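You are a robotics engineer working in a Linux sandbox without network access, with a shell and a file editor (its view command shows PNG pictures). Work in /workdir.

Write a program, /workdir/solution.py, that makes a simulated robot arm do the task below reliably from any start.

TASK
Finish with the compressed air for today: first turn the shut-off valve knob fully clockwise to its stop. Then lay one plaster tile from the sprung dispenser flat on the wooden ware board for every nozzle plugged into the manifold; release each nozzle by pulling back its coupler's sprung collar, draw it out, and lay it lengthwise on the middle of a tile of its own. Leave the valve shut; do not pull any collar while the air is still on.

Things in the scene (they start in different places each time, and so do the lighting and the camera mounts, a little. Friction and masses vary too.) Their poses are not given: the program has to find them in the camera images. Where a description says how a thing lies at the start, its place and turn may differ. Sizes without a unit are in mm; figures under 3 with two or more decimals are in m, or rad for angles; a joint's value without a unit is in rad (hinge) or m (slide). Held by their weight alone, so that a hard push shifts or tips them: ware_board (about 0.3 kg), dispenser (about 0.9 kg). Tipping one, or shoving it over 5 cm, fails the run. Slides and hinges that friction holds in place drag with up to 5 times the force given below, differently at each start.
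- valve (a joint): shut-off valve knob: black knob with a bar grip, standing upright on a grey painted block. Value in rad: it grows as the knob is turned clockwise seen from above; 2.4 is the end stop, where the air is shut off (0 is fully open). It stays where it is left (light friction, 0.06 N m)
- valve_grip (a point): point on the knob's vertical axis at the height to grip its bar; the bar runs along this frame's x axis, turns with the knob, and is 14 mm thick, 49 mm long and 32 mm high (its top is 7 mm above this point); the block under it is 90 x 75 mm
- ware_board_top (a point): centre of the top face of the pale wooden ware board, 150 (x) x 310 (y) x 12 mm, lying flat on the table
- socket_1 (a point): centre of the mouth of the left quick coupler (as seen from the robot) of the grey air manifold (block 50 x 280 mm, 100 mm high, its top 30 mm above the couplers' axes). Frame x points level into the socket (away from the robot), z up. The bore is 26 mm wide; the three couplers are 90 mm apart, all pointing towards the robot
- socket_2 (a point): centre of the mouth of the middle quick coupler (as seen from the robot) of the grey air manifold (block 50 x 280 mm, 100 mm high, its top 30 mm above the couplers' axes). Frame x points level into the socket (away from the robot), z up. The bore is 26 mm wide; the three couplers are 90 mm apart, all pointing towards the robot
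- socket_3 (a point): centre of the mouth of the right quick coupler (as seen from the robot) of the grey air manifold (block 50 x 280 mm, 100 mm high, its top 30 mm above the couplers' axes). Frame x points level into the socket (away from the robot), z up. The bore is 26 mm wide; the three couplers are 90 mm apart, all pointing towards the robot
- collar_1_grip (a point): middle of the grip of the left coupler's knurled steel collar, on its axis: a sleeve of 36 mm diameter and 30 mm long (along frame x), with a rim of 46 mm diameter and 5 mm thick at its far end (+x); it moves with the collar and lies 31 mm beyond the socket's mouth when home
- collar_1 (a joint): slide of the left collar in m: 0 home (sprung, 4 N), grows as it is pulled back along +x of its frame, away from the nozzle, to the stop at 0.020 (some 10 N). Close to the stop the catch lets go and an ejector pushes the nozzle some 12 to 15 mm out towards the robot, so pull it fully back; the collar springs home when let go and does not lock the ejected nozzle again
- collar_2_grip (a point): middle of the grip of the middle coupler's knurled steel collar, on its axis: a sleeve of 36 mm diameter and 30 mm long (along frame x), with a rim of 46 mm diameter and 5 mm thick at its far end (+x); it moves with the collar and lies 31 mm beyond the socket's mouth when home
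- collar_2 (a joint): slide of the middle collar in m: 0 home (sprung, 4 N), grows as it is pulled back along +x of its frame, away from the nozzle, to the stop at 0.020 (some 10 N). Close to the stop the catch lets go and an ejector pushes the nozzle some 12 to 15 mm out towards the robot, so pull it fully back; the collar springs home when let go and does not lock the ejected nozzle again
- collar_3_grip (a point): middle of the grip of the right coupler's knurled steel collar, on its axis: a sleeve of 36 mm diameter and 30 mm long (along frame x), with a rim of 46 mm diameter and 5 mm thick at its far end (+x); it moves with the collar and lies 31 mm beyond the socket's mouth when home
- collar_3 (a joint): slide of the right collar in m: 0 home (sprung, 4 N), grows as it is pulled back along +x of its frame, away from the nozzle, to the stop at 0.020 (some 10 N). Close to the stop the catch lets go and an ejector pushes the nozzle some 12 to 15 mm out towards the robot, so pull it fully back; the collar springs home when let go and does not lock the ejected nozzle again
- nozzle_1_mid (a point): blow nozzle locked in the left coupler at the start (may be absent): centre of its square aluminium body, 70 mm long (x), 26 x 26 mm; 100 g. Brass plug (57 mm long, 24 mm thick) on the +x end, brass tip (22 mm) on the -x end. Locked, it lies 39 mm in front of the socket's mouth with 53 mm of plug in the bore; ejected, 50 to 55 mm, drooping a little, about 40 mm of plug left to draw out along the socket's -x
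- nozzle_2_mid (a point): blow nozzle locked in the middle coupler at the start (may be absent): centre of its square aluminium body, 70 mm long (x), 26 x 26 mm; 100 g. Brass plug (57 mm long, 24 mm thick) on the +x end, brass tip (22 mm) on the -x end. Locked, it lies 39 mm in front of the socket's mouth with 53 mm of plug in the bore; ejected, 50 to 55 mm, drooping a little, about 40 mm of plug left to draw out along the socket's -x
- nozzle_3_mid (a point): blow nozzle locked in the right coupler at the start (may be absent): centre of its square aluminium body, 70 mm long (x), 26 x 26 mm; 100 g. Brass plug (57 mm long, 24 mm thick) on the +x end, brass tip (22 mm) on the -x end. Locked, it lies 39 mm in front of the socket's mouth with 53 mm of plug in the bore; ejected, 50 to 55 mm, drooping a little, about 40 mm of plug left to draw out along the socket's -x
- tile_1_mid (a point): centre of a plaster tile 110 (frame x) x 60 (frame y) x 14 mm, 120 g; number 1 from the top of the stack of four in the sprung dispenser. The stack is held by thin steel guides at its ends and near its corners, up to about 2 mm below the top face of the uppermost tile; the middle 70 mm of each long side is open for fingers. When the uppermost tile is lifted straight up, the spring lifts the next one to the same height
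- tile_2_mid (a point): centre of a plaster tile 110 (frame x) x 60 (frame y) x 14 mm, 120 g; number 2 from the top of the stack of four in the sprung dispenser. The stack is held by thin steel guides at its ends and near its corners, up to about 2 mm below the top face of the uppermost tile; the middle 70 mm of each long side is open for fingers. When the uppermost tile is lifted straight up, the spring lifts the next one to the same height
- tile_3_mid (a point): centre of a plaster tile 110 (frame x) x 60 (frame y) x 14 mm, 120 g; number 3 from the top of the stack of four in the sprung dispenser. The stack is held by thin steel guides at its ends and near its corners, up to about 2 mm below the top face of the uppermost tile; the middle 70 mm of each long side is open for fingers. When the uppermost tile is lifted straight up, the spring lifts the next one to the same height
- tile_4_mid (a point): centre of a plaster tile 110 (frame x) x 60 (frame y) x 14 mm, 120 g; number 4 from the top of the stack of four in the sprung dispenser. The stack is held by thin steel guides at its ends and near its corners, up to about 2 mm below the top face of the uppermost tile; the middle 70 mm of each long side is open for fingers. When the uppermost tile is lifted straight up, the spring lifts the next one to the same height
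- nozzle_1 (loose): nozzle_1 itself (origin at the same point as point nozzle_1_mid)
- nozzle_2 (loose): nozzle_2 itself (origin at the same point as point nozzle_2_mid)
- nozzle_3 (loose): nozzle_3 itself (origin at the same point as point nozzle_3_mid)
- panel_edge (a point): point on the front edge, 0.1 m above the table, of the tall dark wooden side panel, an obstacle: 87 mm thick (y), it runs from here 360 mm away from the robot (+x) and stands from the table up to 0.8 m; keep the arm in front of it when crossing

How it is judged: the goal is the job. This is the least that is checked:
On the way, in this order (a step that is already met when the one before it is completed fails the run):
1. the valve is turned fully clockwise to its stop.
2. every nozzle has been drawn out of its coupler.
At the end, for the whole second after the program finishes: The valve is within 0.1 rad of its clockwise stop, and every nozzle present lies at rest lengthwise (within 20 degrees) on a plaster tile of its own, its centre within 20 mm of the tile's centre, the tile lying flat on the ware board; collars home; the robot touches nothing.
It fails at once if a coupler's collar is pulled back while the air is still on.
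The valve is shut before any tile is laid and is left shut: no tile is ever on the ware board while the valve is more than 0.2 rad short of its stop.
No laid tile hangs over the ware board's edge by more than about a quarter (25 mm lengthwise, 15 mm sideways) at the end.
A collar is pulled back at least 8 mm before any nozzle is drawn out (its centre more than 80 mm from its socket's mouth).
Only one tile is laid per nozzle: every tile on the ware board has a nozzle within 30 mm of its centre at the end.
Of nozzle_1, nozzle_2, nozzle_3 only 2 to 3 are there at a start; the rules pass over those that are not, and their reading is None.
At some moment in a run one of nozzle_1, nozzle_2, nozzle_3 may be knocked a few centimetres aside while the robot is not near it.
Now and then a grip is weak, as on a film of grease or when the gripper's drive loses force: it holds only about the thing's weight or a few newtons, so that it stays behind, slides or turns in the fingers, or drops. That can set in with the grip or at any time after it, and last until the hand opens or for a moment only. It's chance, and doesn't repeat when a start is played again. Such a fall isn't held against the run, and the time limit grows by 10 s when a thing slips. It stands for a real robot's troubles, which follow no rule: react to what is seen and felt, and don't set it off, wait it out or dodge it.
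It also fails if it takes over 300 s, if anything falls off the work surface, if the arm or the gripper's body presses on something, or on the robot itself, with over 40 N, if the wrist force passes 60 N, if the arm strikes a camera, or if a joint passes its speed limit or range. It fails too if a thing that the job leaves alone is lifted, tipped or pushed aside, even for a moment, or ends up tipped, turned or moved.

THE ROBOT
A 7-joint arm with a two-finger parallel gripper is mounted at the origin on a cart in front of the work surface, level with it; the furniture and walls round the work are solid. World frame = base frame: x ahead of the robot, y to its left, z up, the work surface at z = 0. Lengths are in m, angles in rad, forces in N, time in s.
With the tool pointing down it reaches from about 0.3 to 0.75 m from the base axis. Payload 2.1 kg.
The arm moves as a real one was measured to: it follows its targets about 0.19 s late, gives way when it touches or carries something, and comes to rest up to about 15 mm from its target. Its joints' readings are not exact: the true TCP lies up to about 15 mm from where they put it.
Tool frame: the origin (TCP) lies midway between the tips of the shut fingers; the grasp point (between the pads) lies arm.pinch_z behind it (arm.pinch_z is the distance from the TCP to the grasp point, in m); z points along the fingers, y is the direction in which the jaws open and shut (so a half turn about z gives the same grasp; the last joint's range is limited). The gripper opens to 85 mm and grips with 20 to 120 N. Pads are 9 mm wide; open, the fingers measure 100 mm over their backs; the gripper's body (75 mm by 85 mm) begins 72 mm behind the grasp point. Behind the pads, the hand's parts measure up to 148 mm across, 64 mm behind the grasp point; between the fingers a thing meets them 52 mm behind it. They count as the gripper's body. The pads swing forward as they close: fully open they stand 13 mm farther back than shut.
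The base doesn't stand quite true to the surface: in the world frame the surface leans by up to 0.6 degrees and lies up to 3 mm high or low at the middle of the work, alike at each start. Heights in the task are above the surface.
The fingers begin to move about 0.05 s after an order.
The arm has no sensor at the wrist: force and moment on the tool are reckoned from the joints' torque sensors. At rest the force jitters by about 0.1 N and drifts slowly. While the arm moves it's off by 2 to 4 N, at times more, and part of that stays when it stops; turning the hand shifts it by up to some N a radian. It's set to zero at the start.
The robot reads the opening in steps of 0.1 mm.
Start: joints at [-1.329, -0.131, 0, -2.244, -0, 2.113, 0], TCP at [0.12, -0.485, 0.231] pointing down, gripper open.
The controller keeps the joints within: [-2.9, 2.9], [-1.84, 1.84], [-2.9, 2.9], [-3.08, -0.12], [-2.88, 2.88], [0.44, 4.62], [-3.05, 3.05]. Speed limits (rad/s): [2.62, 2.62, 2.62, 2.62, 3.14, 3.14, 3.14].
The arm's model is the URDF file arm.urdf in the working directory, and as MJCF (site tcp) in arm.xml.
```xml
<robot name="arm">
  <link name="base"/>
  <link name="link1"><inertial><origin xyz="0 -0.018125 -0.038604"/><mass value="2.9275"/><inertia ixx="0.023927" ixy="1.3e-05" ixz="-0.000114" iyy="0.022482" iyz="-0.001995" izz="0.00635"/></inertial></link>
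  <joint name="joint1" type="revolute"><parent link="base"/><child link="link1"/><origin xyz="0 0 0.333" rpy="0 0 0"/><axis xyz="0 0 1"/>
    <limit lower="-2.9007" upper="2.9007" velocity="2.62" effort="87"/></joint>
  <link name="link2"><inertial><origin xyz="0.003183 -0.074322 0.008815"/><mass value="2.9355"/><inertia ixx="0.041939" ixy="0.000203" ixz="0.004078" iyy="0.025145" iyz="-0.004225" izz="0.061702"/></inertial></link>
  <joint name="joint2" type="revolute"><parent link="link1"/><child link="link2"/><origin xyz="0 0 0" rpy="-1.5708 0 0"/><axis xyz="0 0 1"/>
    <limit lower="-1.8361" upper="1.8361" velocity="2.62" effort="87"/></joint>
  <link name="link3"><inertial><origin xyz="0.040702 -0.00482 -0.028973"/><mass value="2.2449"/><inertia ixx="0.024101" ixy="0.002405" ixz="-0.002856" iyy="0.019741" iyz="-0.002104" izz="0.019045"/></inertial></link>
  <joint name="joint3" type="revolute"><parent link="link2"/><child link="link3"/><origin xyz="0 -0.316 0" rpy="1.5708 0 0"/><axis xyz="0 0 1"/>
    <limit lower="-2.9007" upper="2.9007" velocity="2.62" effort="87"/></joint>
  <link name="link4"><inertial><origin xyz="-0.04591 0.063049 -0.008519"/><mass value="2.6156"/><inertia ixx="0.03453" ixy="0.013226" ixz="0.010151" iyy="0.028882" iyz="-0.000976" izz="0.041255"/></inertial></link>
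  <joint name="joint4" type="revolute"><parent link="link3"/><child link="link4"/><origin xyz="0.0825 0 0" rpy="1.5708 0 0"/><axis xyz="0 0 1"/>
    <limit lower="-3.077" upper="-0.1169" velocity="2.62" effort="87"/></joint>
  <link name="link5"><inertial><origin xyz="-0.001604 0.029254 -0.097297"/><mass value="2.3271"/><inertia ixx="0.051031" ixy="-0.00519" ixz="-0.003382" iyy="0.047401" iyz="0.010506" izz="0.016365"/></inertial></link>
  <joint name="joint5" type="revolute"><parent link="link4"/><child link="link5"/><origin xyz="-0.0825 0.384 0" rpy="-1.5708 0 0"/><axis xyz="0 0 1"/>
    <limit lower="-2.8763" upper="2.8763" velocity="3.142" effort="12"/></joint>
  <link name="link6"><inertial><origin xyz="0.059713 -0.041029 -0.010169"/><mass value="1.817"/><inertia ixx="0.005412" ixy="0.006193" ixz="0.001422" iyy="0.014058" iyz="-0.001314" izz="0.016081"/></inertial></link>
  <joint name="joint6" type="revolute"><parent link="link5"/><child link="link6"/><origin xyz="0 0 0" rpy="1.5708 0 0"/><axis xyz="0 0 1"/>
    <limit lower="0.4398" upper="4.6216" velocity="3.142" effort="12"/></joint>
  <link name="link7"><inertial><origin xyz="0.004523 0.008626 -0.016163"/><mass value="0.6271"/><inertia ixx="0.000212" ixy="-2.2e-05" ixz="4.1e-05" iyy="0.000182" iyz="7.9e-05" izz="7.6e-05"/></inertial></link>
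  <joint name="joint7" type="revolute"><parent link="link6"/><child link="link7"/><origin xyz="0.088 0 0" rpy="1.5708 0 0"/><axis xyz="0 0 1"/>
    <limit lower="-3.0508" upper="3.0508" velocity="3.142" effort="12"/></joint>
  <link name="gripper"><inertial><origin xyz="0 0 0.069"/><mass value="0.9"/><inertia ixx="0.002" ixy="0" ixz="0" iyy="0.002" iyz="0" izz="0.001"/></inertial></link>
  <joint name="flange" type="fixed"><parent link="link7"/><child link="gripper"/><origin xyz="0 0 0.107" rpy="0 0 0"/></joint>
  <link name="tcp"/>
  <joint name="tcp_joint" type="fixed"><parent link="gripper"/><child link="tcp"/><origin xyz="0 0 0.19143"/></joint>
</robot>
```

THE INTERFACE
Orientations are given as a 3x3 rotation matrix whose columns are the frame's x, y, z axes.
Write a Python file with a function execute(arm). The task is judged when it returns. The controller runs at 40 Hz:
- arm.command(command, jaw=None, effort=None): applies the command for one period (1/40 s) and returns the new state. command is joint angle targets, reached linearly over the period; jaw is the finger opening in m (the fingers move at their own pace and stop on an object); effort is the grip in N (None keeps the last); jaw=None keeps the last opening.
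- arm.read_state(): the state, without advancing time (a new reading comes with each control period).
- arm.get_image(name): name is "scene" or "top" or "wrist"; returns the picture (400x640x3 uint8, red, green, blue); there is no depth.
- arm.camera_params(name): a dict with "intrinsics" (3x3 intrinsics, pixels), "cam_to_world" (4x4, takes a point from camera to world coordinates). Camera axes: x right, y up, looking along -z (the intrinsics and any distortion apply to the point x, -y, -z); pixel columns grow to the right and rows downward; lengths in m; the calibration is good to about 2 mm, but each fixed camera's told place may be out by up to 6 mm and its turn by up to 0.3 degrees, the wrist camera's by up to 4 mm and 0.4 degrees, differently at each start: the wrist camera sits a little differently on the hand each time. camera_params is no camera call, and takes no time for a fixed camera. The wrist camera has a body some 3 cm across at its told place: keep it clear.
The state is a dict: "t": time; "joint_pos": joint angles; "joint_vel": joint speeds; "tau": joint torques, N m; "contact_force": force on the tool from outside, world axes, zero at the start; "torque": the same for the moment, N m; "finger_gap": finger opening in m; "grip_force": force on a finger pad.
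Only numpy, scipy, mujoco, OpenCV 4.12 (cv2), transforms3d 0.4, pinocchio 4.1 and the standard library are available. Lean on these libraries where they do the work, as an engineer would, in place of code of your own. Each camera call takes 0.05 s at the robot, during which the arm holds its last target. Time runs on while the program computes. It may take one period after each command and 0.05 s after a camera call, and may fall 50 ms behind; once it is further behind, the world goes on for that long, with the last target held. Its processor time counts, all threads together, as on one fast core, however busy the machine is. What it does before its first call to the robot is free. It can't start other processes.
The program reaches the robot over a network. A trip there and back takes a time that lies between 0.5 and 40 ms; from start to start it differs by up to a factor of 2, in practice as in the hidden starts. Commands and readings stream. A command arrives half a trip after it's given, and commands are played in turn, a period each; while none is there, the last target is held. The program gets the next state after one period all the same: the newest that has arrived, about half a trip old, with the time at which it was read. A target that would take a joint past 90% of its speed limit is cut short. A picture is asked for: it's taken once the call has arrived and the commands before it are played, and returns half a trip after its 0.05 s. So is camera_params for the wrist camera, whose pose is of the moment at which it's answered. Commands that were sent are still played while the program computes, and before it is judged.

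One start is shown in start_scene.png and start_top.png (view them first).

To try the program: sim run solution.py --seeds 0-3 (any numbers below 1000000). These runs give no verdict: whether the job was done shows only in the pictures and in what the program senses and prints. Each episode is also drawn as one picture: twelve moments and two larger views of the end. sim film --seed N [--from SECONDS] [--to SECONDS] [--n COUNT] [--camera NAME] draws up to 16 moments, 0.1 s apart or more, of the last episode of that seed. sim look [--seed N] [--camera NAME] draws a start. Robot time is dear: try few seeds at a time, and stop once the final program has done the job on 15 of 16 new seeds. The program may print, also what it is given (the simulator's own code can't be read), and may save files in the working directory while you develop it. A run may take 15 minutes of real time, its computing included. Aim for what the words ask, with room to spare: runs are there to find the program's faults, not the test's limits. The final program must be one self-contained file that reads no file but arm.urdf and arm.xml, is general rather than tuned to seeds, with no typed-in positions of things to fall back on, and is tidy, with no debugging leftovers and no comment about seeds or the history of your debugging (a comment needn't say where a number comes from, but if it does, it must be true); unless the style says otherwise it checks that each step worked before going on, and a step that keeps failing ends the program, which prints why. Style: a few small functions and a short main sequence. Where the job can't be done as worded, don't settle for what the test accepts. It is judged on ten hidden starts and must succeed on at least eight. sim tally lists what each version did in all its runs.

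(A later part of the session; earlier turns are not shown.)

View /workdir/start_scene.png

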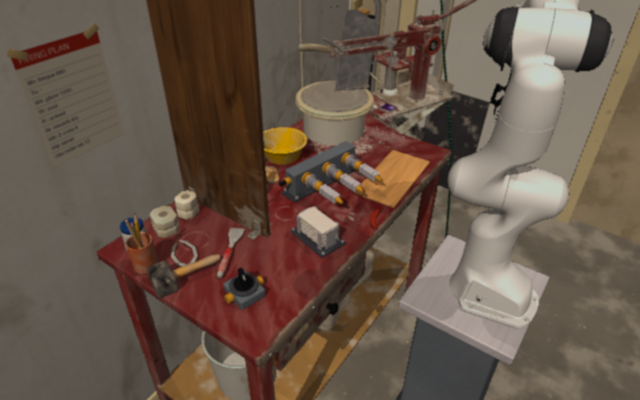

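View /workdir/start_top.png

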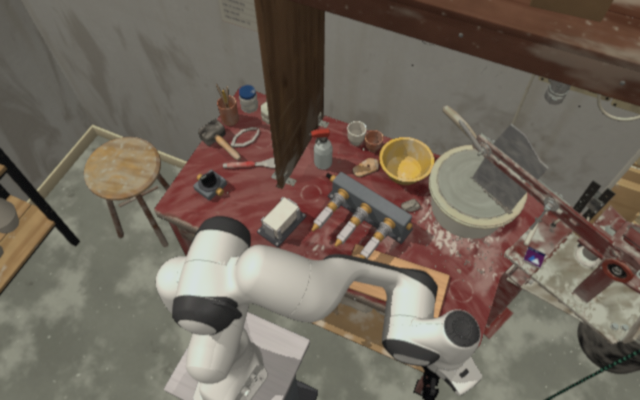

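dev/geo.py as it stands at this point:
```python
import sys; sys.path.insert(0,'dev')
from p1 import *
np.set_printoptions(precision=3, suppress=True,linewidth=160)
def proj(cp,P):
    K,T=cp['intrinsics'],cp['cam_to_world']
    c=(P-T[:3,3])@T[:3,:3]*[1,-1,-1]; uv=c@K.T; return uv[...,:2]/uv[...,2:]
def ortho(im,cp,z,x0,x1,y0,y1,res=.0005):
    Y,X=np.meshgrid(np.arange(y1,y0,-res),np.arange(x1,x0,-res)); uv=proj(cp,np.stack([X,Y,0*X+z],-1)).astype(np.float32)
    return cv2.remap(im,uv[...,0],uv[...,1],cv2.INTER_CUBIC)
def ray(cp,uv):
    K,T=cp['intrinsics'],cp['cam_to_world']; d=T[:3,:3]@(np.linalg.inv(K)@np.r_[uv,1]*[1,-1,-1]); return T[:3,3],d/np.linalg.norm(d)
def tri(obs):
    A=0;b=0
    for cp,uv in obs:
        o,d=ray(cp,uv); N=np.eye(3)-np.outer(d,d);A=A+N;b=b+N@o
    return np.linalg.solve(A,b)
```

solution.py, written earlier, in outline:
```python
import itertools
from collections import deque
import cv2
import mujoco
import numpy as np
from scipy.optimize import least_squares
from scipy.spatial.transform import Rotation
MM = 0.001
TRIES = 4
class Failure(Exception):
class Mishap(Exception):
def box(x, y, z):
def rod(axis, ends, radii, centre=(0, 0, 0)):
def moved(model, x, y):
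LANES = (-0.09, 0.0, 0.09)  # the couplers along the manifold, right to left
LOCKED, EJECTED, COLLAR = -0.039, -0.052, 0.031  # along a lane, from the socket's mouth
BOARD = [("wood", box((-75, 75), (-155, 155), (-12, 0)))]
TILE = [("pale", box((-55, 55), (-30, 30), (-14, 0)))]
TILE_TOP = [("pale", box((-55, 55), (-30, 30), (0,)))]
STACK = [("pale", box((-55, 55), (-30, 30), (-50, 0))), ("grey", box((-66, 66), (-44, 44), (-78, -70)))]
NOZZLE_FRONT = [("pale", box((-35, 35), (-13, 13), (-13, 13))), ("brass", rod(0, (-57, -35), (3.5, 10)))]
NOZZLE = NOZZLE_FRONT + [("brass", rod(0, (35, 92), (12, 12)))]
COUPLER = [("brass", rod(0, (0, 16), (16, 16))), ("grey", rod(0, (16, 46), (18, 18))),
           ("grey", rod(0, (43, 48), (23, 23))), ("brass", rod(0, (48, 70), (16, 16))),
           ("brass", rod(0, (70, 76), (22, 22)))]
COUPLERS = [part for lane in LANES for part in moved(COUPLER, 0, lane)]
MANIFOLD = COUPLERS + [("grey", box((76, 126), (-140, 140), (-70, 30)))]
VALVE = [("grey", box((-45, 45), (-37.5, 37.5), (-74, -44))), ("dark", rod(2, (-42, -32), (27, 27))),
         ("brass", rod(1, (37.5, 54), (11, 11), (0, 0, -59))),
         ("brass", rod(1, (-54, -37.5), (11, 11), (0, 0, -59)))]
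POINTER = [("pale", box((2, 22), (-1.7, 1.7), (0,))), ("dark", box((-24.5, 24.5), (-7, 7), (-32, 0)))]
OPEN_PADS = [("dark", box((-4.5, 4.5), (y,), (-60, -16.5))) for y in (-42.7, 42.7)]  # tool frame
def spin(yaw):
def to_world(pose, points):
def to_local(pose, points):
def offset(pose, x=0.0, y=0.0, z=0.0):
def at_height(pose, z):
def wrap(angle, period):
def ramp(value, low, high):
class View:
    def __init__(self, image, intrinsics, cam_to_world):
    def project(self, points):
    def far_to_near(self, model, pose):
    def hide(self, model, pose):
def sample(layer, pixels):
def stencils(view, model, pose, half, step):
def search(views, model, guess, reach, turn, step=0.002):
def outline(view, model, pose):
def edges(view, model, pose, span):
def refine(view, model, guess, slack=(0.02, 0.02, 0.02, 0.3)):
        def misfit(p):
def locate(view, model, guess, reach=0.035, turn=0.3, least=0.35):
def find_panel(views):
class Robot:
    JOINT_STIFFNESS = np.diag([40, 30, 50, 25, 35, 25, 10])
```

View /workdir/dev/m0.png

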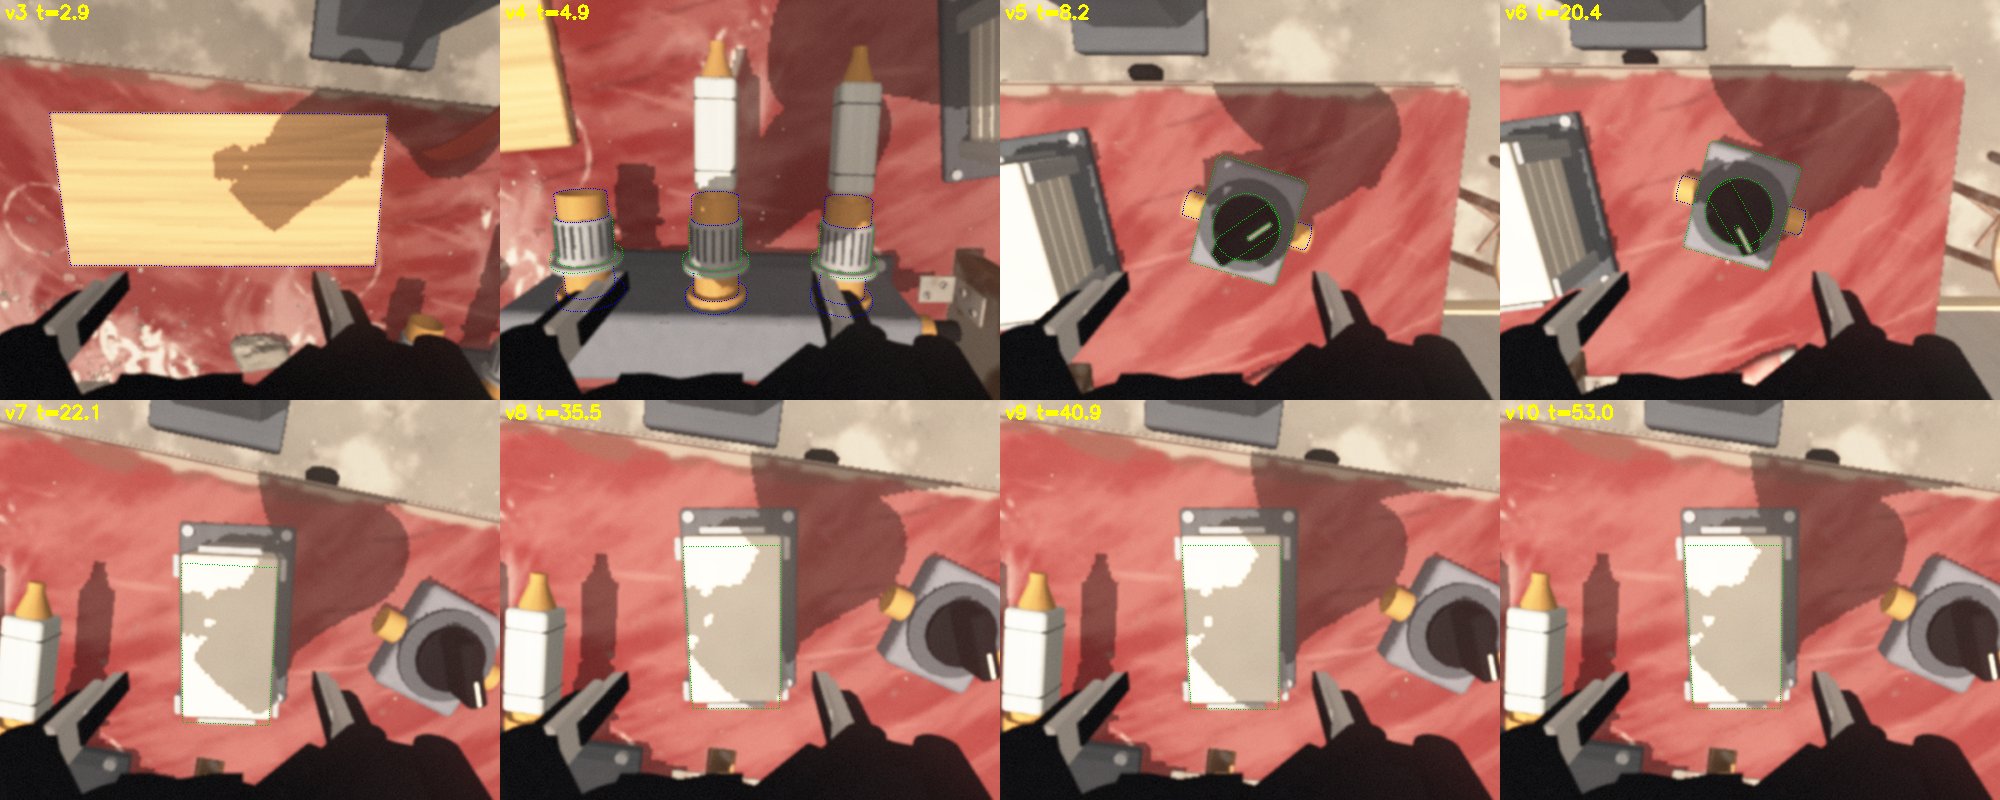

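```bash
cd /workdir; cat > dev/tr.py <<'E'
from geo import *
L=pickle.load(open(f'dev/log/s{sys.argv[1]}.pkl','rb'))
a,b,k=float(sys.argv[2]),float(sys.argv[3]),int(sys.argv[4])
np.set_printoptions(precision=1)
for g,s,j,jaw,held in [x for x in L['steps'] if a<=x[1]['t']<=b][::k]:
    p,R=fk(s['joint_pos']);print('%.2f'%s['t'],'goal',g[:3]*1000,'%.2f'%g[3],'e',(p-g[:3])*1000,'%.3f'%(np.arctan2(R[1,0],R[0,0])-g[3]),'F',s['contact_force'],'Tz %.2f'%s['torque'][2],'gap %.1f'%(s['finger_gap']*1000),'gf %.0f'%s['grip_force'])
E
python dev/tr.py 1 12.4 17.6 5; python dev/tr.py 1 29.6 31.2 2;  python dev/tr.py 1 37.4 39 3
```

View /workdir/pics/film_24_1.png

```text
12.42 goal [453.2 328.4  51.6] 2.17 e [-1.   0.2 -1. ] 0.001 F [-3.3  3.7  0.1] Tz 0.18 gap 44.0 gf 0
12.54 goal [453.2 328.4  51.6] 2.17 e [-0.9  0.3 -0.9] 0.001 F [-3.6  3.9  1. ] Tz 0.17 gap 44.0 gf 0
12.67 goal [453.2 328.4  51.6] 2.17 e [-0.6  0.5 -0.8] 0.001 F [-3.9  4.5  1.5] Tz 0.18 gap 44.0 gf 0
12.79 goal [453.2 328.4  51.6] 2.17 e [-0.6  0.4 -0.7] 0.001 F [-4.1  4.6  1.4] Tz 0.20 gap 44.0 gf 0
12.92 goal [453.2 328.4  51.6] 2.17 e [-0.5  0.3 -0.7] 0.000 F [-3.9  4.5  1.3] Tz 0.17 gap 44.0 gf 0
13.04 goal [453.2 328.4  51.6] 2.17 e [-0.5  0.4 -0.6] 0.000 F [-3.7  4.3  1.4] Tz 0.18 gap 29.3 gf 0
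13.17 goal [453.2 328.4  51.6] 2.17 e [-3.8 -2.1  0.1] 0.000 F [-4.4  4.5 -8.4] Tz 0.20 gap 11.5 gf 67
13.29 goal [453.2 328.4  51.6] 2.17 e [-3.6 -2.   0.1] 0.000 F [-8.4  2.4  3.8] Tz 0.24 gap 10.4 gf 102
13.42 goal [449.5 326.4  51.6] 2.12 e [-0.1 -0.1  0.1] 0.055 F [-6.9  3.7  2.1] Tz 0.27 gap 10.4 gf 101
13.54 goal [449.5 326.4  51.6] 2.06 e [-0.2 -0.2  0.1] 0.083 F [-5.   5.2  0.9] Tz 0.18 gap 10.4 gf 101
13.67 goal [449.5 326.4  51.6] 2.00 e [-0.3 -0.2  0.1] 0.093 F [-6.9  3.5  4.5] Tz 0.20 gap 10.4 gf 102
13.79 goal [449.5 326.4  51.6] 1.95 e [-0.5 -0.3  0.1] 0.096 F [-6.9  3.6  2.9] Tz 0.20 gap 10.4 gf 102
13.92 goal [449.5 326.4  51.6] 1.89 e [-0.6 -0.3  0.1] 0.097 F [-8.9  3.2  3.7] Tz 0.33 gap 10.4 gf 102
14.04 goal [449.5 326.4  51.6] 1.83 e [-0.7 -0.3  0.1] 0.098 F [-9.8  1.5  7.3] Tz 0.31 gap 10.4 gf 102
14.17 goal [449.5 326.4  51.6] 1.78 e [-1.  -0.4  0.1] 0.098 F [-9.9  2.   7.6] Tz 0.31 gap 10.4 gf 102
14.29 goal [449.5 326.4  51.6] 1.72 e [-1.1 -0.5  0.1] 0.098 F [-11.7   1.5   7.9] Tz 0.44 gap 10.4 gf 102
14.42 goal [449.5 326.4  51.6] 1.67 e [-1.3 -0.5  0.1] 0.098 F [-11.4   1.    7.7] Tz 0.38 gap 10.4 gf 102
14.54 goal [449.5 326.4  51.6] 1.61 e [-1.6 -0.5  0.1] 0.099 F [-10.8   1.8   8.2] Tz 0.35 gap 10.4 gf 102
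14.67 goal [449.5 326.4  51.6] 1.55 e [-1.8 -0.6  0.1] 0.099 F [-11.4   1.2   8.4] Tz 0.40 gap 10.4 gf 102
14.79 goal [449.5 326.4  51.6] 1.50 e [-2.  -0.6  0.1] 0.099 F [-11.    0.7   8.4] Tz 0.37 gap 10.4 gf 102
14.92 goal [449.5 326.4  51.6] 1.44 e [-2.2 -0.6  0.1] 0.099 F [-12.4   2.3   8.9] Tz 0.52 gap 10.4 gf 102
15.04 goal [449.5 326.4  51.6] 1.38 e [-2.5 -0.6  0.1] 0.099 F [-11.8   1.    7.9] Tz 0.45 gap 10.4 gf 102
15.17 goal [449.5 326.4  51.6] 1.33 e [-2.7 -0.5  0.1] 0.099 F [-11.5   0.8   8.5] Tz 0.41 gap 10.4 gf 102
15.29 goal [449.5 326.4  51.6] 1.27 e [-2.9 -0.5  0.1] 0.099 F [-11.7   2.    8. ] Tz 0.49 gap 10.4 gf 102
15.42 goal [449.5 326.4  51.6] 1.22 e [-3.1 -0.5  0.1] 0.099 F [-10.9   1.3   8.9] Tz 0.40 gap 10.4 gf 102
15.54 goal [449.5 326.4  51.6] 1.16 e [-3.4 -0.4  0.1] 0.099 F [-11.3   1.7   7.6] Tz 0.43 gap 10.4 gf 102
15.67 goal [449.5 326.4  51.6] 1.10 e [-3.6 -0.3  0.1] 0.099 F [-11.6   1.7   8.8] Tz 0.46 gap 10.4 gf 102
15.79 goal [449.5 326.4  51.6] 1.05 e [-3.8 -0.2  0.1] 0.099 F [-11.9   1.8   8.1] Tz 0.48 gap 10.4 gf 102
15.92 goal [449.5 326.4  51.6] 0.99 e [-4.  -0.1  0.1] 0.100 F [-12.1   2.6   8. ] Tz 0.54 gap 10.4 gf 103
16.04 goal [449.5 326.4  51.6] 0.93 e [-4.2 -0.   0.1] 0.100 F [-12.7   1.4   9. ] Tz 0.49 gap 10.4 gf 102
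16.17 goal [449.5 326.4  51.6] 0.88 e [-4.4  0.1  0.1] 0.100 F [-11.4   2.    8.8] Tz 0.47 gap 10.4 gf 103
16.29 goal [449.5 326.4  51.6] 0.82 e [-4.6  0.3  0.1] 0.100 F [-11.5   2.3   8.7] Tz 0.49 gap 10.4 gf 103
16.42 goal [449.5 326.4  51.6] 0.77 e [-4.8  0.4  0.1] 0.100 F [-11.2   1.4   9.3] Tz 0.41 gap 10.4 gf 103
16.54 goal [449.5 326.4  51.6] 0.71 e [-4.9  0.6  0.1] 0.100 F [-11.5   2.8   9.2] Tz 0.52 gap 10.4 gf 103
16.67 goal [449.5 326.4  51.6] 0.65 e [-5.1  0.7  0.1] 0.100 F [-12.4   2.1   9.2] Tz 0.51 gap 10.4 gf 103
16.79 goal [449.5 326.4  51.6] 0.60 e [-5.3  0.9  0.1] 0.100 F [-11.1   1.2   8.3] Tz 0.39 gap 10.4 gf 103
16.92 goal [449.5 326.4  51.6] 0.54 e [-5.4  1.1  0.1] 0.100 F [-11.4   1.8   8.3] Tz 0.44 gap 10.4 gf 103
17.04 goal [449.5 326.4  51.6] 0.48 e [-5.5  1.3  0.1] 0.100 F [-10.9   2.1   8.9] Tz 0.45 gap 10.4 gf 102
17.17 goal [449.5 326.4  51.6] 0.43 e [-5.7  1.5  0.1] 0.100 F [-10.6   3.4   8.9] Tz 0.54 gap 10.4 gf 102
17.29 goal [449.5 326.4  51.6] 0.37 e [-5.8  1.7  0.1] 0.100 F [-10.    2.2   7.4] Tz 0.39 gap 10.4 gf 102
17.42 goal [449.5 326.4  51.6] 0.32 e [-5.9  1.8  0.1] 0.102 F [-8.6  3.   6.4] Tz 0.75 gap 10.4 gf 103
17.54 goal [447.8 327.   51.6] 0.33 e [-4.2  1.3  0.1] 0.053 F [-8.7  2.8  6.5] Tz 1.47 gap 10.4 gf 108
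29.60 goal [ 430.4 -341.    39.4] 0.09 e [-0.7  0.4 18.8] -0.001 F [ 0.7  3.8 -0.9] Tz 0.33 gap 57.1 gf 53
29.65 goal [ 430.4 -341.    36.5] 0.09 e [-0.6  0.3 15.1] -0.001 F [ 0.6  3.4 -1. ] Tz 0.28 gap 57.1 gf 53
29.70 goal [ 430.4 -341.    34.5] 0.09 e [-0.6  0.3 11.1] -0.001 F [ 1.   3.3 -1.5] Tz 0.28 gap 57.1 gf 53
29.75 goal [ 430.4 -341.    33.2] 0.09 e [-0.7  0.4  7.1] -0.001 F [ 0.7  3.6 -1.8] Tz 0.31 gap 57.1 gf 53
29.80 goal [ 430.4 -341.    32.6] 0.09 e [-0.8  0.5  3.3] -0.001 F [ 1.2  3.4 -2.5] Tz 0.30 gap 57.1 gf 53
29.85 goal [ 430.4 -341.    32.5] 0.09 e [-0.9  0.5  0. ] -0.001 F [ 1.6  3.7 -1.8] Tz 0.33 gap 57.1 gf 53
29.90 goal [ 430.4 -341.    32.4] 0.09 e [-1.   0.6 -2.3] -0.001 F [ 1.8  4.  -2.8] Tz 0.35 gap 57.1 gf 53
29.95 goal [ 430.4 -341.    32.4] 0.09 e [-1.4  1.  -3. ] -0.001 F [ 1.1  4.3 -1.8] Tz 0.34 gap 57.1 gf 53
30.00 goal [ 430.4 -341.    32.4] 0.09 e [-1.4  0.9 -2.9] -0.001 F [ 0.6  4.2 -1. ] Tz 0.34 gap 57.1 gf 53
30.05 goal [ 430.4 -341.    32.4] 0.09 e [-1.3  0.9 -2.7] -0.001 F [ 0.   3.6 -0.6] Tz 0.29 gap 57.1 gf 53
30.10 goal [ 430.4 -341.    32.4] 0.09 e [-1.2  0.8 -2.5] -0.001 F [ 0.1  3.8 -0.5] Tz 0.30 gap 57.1 gf 53
30.15 goal [ 430.4 -341.    32.4] 0.09 e [-1.1  0.7 -2.1] -0.001 F [ 0.3  3.9 -0.7] Tz 0.33 gap 57.1 gf 53
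30.20 goal [ 430.4 -341.    32.1] 0.09 e [-0.9  0.6 -1.6] -0.001 F [ 0.7  4.3 -1.3] Tz 0.36 gap 57.1 gf 53
30.25 goal [ 430.4 -341.    31.7] 0.09 e [-0.8  0.5 -0.9] -0.001 F [ 0.8  4.9 -1.2] Tz 0.40 gap 57.1 gf 53
30.30 goal [ 430.4 -341.    31. ] 0.09 e [-0.7  0.4  0.1] -0.001 F [ 0.6  4.6 -1.4] Tz 0.39 gap 57.1 gf 53
30.35 goal [ 430.4 -341.    30.1] 0.09 e [-0.5  0.2  1.2] -0.001 F [ 0.9  4.6 -1.1] Tz 0.40 gap 57.1 gf 53
30.40 goal [ 430.4 -341.    28.9] 0.09 e [-0.1 -0.1  2.5] -0.001 F [ 1.4  5.4 -1.1] Tz 0.45 gap 57.1 gf 53
30.45 goal [ 430.4 -341.    27.5] 0.09 e [ 0.3 -0.3  3.9] -0.001 F [ 2.1  5.6 -1.3] Tz 0.48 gap 57.1 gf 53
30.50 goal [ 430.4 -341.    26.1] 0.09 e [ 0.5 -0.5  5.3] -0.001 F [ 2.   5.8 -1. ] Tz 0.50 gap 57.1 gf 53
30.55 goal [ 430.4 -341.    24.6] 0.09 e [ 0.7 -0.7  6.5] -0.001 F [ 1.6  5.2 -1. ] Tz 0.45 gap 57.1 gf 53
30.60 goal [ 430.4 -341.    23.1] 0.09 e [ 0.8 -0.8  7.4] -0.001 F [ 1.7  5.2 -1.1] Tz 0.44 gap 57.1 gf 53
30.65 goal [ 430.4 -341.    21.7] 0.09 e [ 0.8 -0.8  7.8] -0.001 F [ 1.1  4.8 -0.8] Tz 0.40 gap 57.1 gf 53
30.70 goal [ 430.4 -341.    20.4] 0.09 e [ 0.8 -0.8  7.7] -0.001 F [ 1.3  4.9 -1.1] Tz 0.41 gap 57.1 gf 53
30.75 goal [ 430.4 -341.    19.3] 0.09 e [ 0.7 -0.7  7.2] -0.001 F [ 1.1  5.1 -0.7] Tz 0.43 gap 57.1 gf 53
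30.80 goal [ 430.4 -341.    18.5] 0.09 e [ 0.5 -0.6  6.2] -0.001 F [ 1.8  3.7 -0.4] Tz 0.33 gap 57.1 gf 53
30.85 goal [ 430.4 -341.    17.9] 0.09 e [ 0.4 -0.5  4.9] -0.001 F [ 1.8  4.  -0.4] Tz 0.35 gap 57.1 gf 53
30.90 goal [ 430.4 -341.    17.6] 0.09 e [ 0.4 -0.5  4. ] -0.001 F [-1.8  6.3 10.7] Tz 0.27 gap 57.1 gf 55
30.95 goal [ 430.5 -341.1   18.4] 0.09 e [ 0.6 -0.6  3.3] -0.001 F [0.6 4.5 3.6] Tz 0.30 gap 57.1 gf 54
31.00 goal [ 430.6 -341.2   19.2] 0.09 e [ 0.6 -0.5  2.5] -0.001 F [1.  4.2 2.9] Tz 0.29 gap 57.1 gf 54
31.05 goal [ 430.7 -341.3   20. ] 0.09 e [ 0.5 -0.5  1.7] -0.000 F [0.7 4.1 2.4] Tz 0.28 gap 57.1 gf 54
31.10 goal [ 430.8 -341.4   20.8] 0.09 e [ 0.4 -0.4  0.9] -0.000 F [0.9 4.1 2.5] Tz 0.29 gap 57.1 gf 54
31.15 goal [ 430.9 -341.5   21.6] 0.09 e [ 0.3 -0.3  0.2] -0.000 F [0.5 4.4 2.3] Tz 0.28 gap 57.1 gf 54
31.20 goal [ 430.9 -341.5   21.6] 0.09 e [ 0.3 -0.3  0.2] 0.000 F [1.4 3.7 0.4] Tz 0.31 gap 57.1 gf 53
37.42 goal [460.9 161.   63.7] 0.14 e [-0.1  0.5  1.9] -0.001 F [ 1.3  4.4 -0.5] Tz 0.37 gap 84.0 gf 0
37.49 goal [460.9 161.   63.7] 0.14 e [-0.2  0.5 -0.8] -0.001 F [ 1.5  4.2 -0.6] Tz 0.34 gap 84.0 gf 0
37.57 goal [460.9 161.   63.7] 0.14 e [-0.8  0.2 -1.4] -0.001 F [0.9 4.1 0.1] Tz 0.35 gap 84.0 gf 0
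37.64 goal [460.9 161.   63.7] 0.14 e [-0.7  0.3 -1.1] -0.001 F [1.5 4.1 0. ] Tz 0.34 gap 84.0 gf 0
37.72 goal [460.9 161.   63.7] 0.14 e [-0.5  0.3 -0.8] -0.001 F [ 1.3  4.1 -0. ] Tz 0.33 gap 84.0 gf 0
37.79 goal [460.9 161.   63.7] 0.14 e [-0.3  0.4 -0.5] -0.001 F [1.2 4.  0. ] Tz 0.35 gap 84.0 gf 0
37.87 goal [460.9 161.   63.7] 0.14 e [-0.2  0.4 -0.3] -0.001 F [ 0.9  4.3 -0.2] Tz 0.36 gap 83.5 gf 0
37.94 goal [460.9 161.   63.7] 0.14 e [-0.2  0.4 -0.3] -0.001 F [ 1.   4.5 -0.1] Tz 0.37 gap 73.1 gf 0
38.02 goal [460.9 161.   63.7] 0.14 e [-0.2  0.4 -0.3] -0.001 F [1.  4.9 0.7] Tz 0.37 gap 61.8 gf 1
38.09 goal [460.9 161.   63.7] 0.14 e [-0.2  0.4 -0.3] -0.001 F [1.  4.5 0.1] Tz 0.38 gap 57.1 gf 55
38.17 goal [460.9 161.   63.7] 0.14 e [-0.2  0.4 -0.3] -0.001 F [1.3 4.6 0.1] Tz 0.39 gap 57.1 gf 55
38.24 goal [460.7 161.4  64.1] 0.14 e [ 0.  -0.  -0.6] -0.001 F [ 1.2  4.4 -0.1] Tz 0.36 gap 57.1 gf 55
38.32 goal [460.7 161.4  66.3] 0.14 e [ 0.   0.  -2.8] -0.001 F [ 1.2  4.1 -0.4] Tz 0.36 gap 59.3 gf 11
38.39 goal [460.7 161.4  71.3] 0.14 e [ 0.1  0.  -7.5] -0.001 F [ 1.9  3.2 -0.3] Tz 0.30 gap 59.9 gf 2
38.47 goal [460.7 161.4  79. ] 0.14 e [  0.1   0.  -14.4] -0.001 F [ 1.5  3.5 -0.9] Tz 0.31 gap 59.9 gf 2
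38.54 goal [460.7 161.4  88.9] 0.14 e [  0.1   0.  -22. ] -0.001 F [ 1.5  3.9 -1.2] Tz 0.34 gap 59.9 gf 2
38.62 goal [460.7 161.4 100. ] 0.14 e [  0.5   0.2 -28.6] -0.001 F [ 1.7  3.8 -0.6] Tz 0.34 gap 59.9 gf 2
38.69 goal [460.7 161.4 111.2] 0.14 e [  1.1   0.4 -32.6] -0.001 F [ 0.7  3.9 -0.3] Tz 0.34 gap 58.3 gf 0
38.77 goal [460.9 161.4 114.7] 0.14 e [  1.9   0.7 -26.3] -0.001 F [ 1.2  4.2 -0.6] Tz 0.35 gap 41.0 gf 0
38.84 goal [461.4 161.6 104.7] 0.14 e [ 2.1  0.7 -4.9] -0.001 F [ 1.3  2.9 -0.5] Tz 0.24 gap 23.1 gf 0
38.92 goal [461.9 161.8  94.8] 0.14 e [ 2.   0.7 14.8] -0.000 F [1.1 3.3 1.3] Tz 0.31 gap 4.8 gf 0
38.99 goal [462.4 162.   84.9] 0.14 e [ 2.2  0.8 28.2] -0.000 F [1.7 3.4 2.2] Tz 0.30 gap 0.0 gf 0
```

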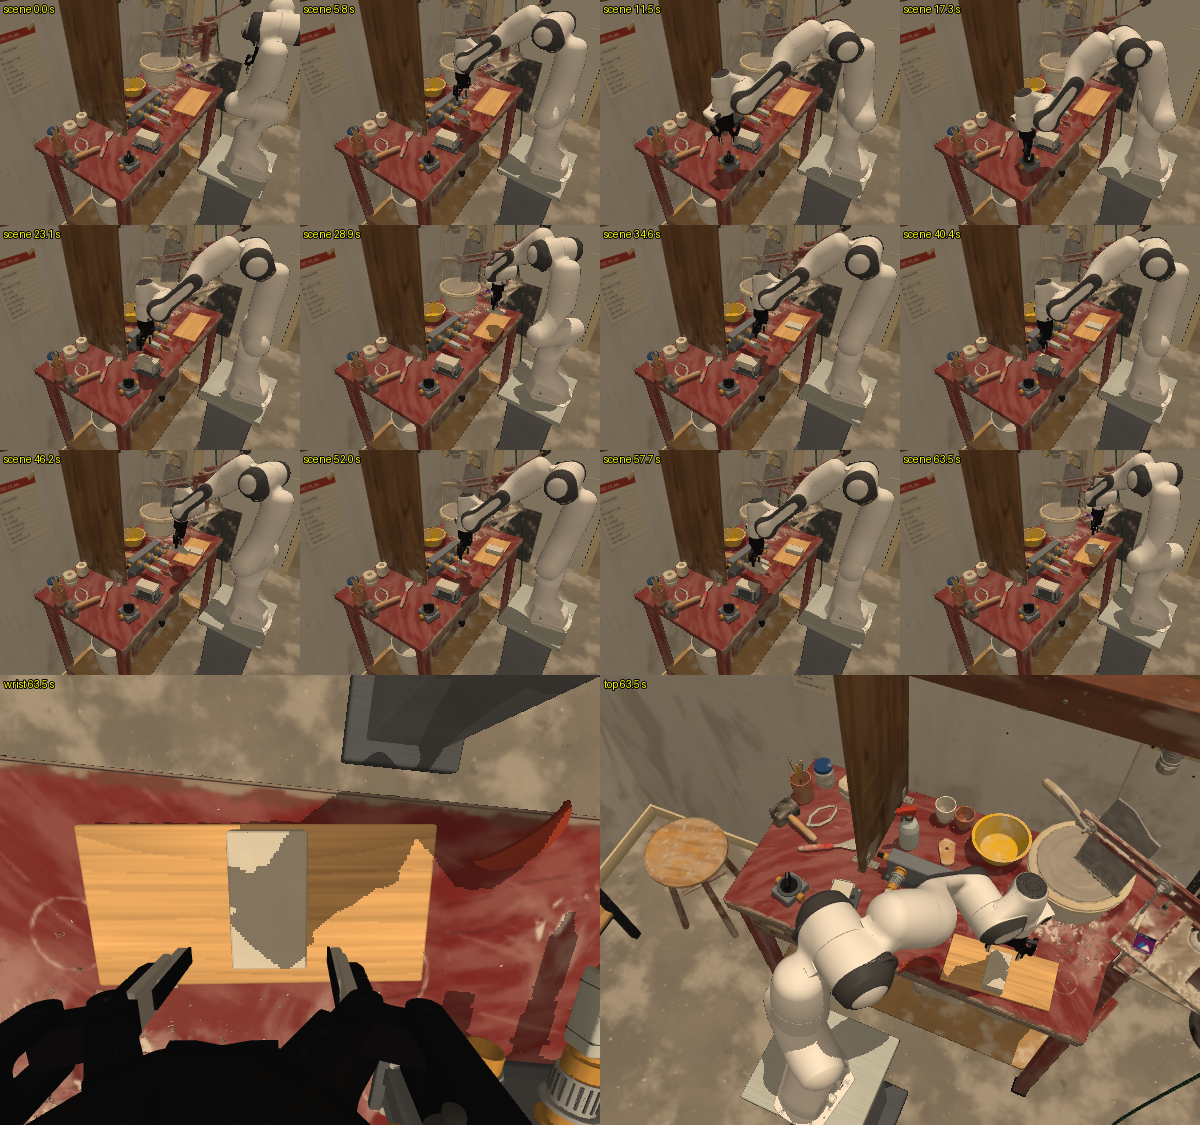

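```bash
cd /workdir; cat > dev/a8.py <<'E'
from geo import *
sys.path.insert(0,'.')
import solution as S
for k,gv,gm,gb in ((0,[.45,.328,.07,-.3],[.534,-.066,.076,0],[.44,-.355,.02,.09]),(1,[.41,.38,.074,.4],[.5,-.07,.07,.2],[.46,-.42,.012,.09])):
    log,shots=pickle.load(open(f'dev/p1_{k}.pkl','rb'))
    W=[s for s in shots if s[0]=='wrist'][:9]
    w=W[0];T=np.eye(4);T[:3,3],T[:3,:3]=fk(w[3]['joint_pos'])
    v=S.View(w[1],w[2]['intrinsics'],np.linalg.inv(T)@w[2]['cam_to_world'])
    r,_=S.search([v],S.OPEN_PADS,np.zeros(4),.008,0,.0005);m=-S.refine(v,S.OPEN_PADS,r,(.005,.005,.005,1e-4))[:3];print('mount',m*1000)
    def V(i):
        w=W[i];T=w[2]['cam_to_world'].copy();T[:3,3]+=fk(w[3]['joint_pos'])[1]@m;return S.View(w[1],w[2]['intrinsics'],T)
    for name,mod,g,idx in (('valve',S.VALVE,gv,(5,6,7,8)),('coup',S.COUPLERS,gm,(3,4)),('board',S.BOARD,gb,(0,1,2))):
        for i in idx: print(name,i,fk(W[i][3]['joint_pos'])[0],S.locate(V(i),mod,np.array(g),least=0)*1000)
    for sh in shots[:2]:
        v=S.View(sh[1],sh[2]['intrinsics'],sh[2]['cam_to_world']);print(sh[0],S.refine(v,S.BOARD,S.search([v],S.BOARD,np.array(gb[:2]+[.012,.09]),.04,.1)[0],(.02,.02,1e-5,.1))*1000)
E
python dev/a8.py
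```

```text
mount [-1.381 -1.66   2.654]
valve 5 [0.427 0.1   0.195] [ 454.721  332.273   68.173 -290.775]
valve 6 [0.417 0.097 0.128] [ 453.475  333.395   69.555 -286.507]
valve 7 [0.419 0.348 0.196] [ 455.823  327.883   66.317 -297.345]
valve 8 [0.42  0.348 0.196] [ 452.314  333.76    68.202 -288.073]
coup 3 [ 0.498 -0.101  0.198] [535.511 -66.493  74.698 -22.331]
coup 4 [ 0.513 -0.101  0.147] [534.069 -66.072  76.852 -19.84 ]
board 0 [ 0.12  -0.485  0.23 ] [ 433.786 -358.503   13.689  106.063]
board 1 [ 0.305 -0.355  0.245] [ 442.732 -355.201   10.342   94.761]
board 2 [ 0.413 -0.295  0.198] [ 442.113 -354.663   21.273   90.349]
scene [ 439.502 -340.016   12.     109.546]
top [ 429.809 -334.088   12.      91.604]
mount [-1.889  2.144  3.178]
valve 5 [0.427 0.1   0.195] [410.941 382.944  64.979 366.294]
valve 6 [0.417 0.097 0.128] [410.85  386.964  63.355 370.873]
valve 7 [0.419 0.348 0.196] [412.064 379.347  66.258 353.568]
valve 8 [0.42  0.348 0.196] [409.722 385.698  66.589 356.756]
coup 3 [ 0.498 -0.101  0.198] [495.408 -72.744  75.531 218.605]
coup 4 [ 0.513 -0.101  0.147] [494.542 -71.694  76.104 218.495]
board 0 [ 0.12  -0.485  0.23 ] [ 467.151 -432.379   14.651   75.562]
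board 1 [ 0.305 -0.355  0.245] [ 476.306 -430.533    7.117   90.893]
board 2 [ 0.413 -0.295  0.198] [ 472.695 -428.273   26.535   90.083]
scene [ 460.963 -425.184   12.      84.911]
top [ 470.658 -417.565   12.      88.015]
```

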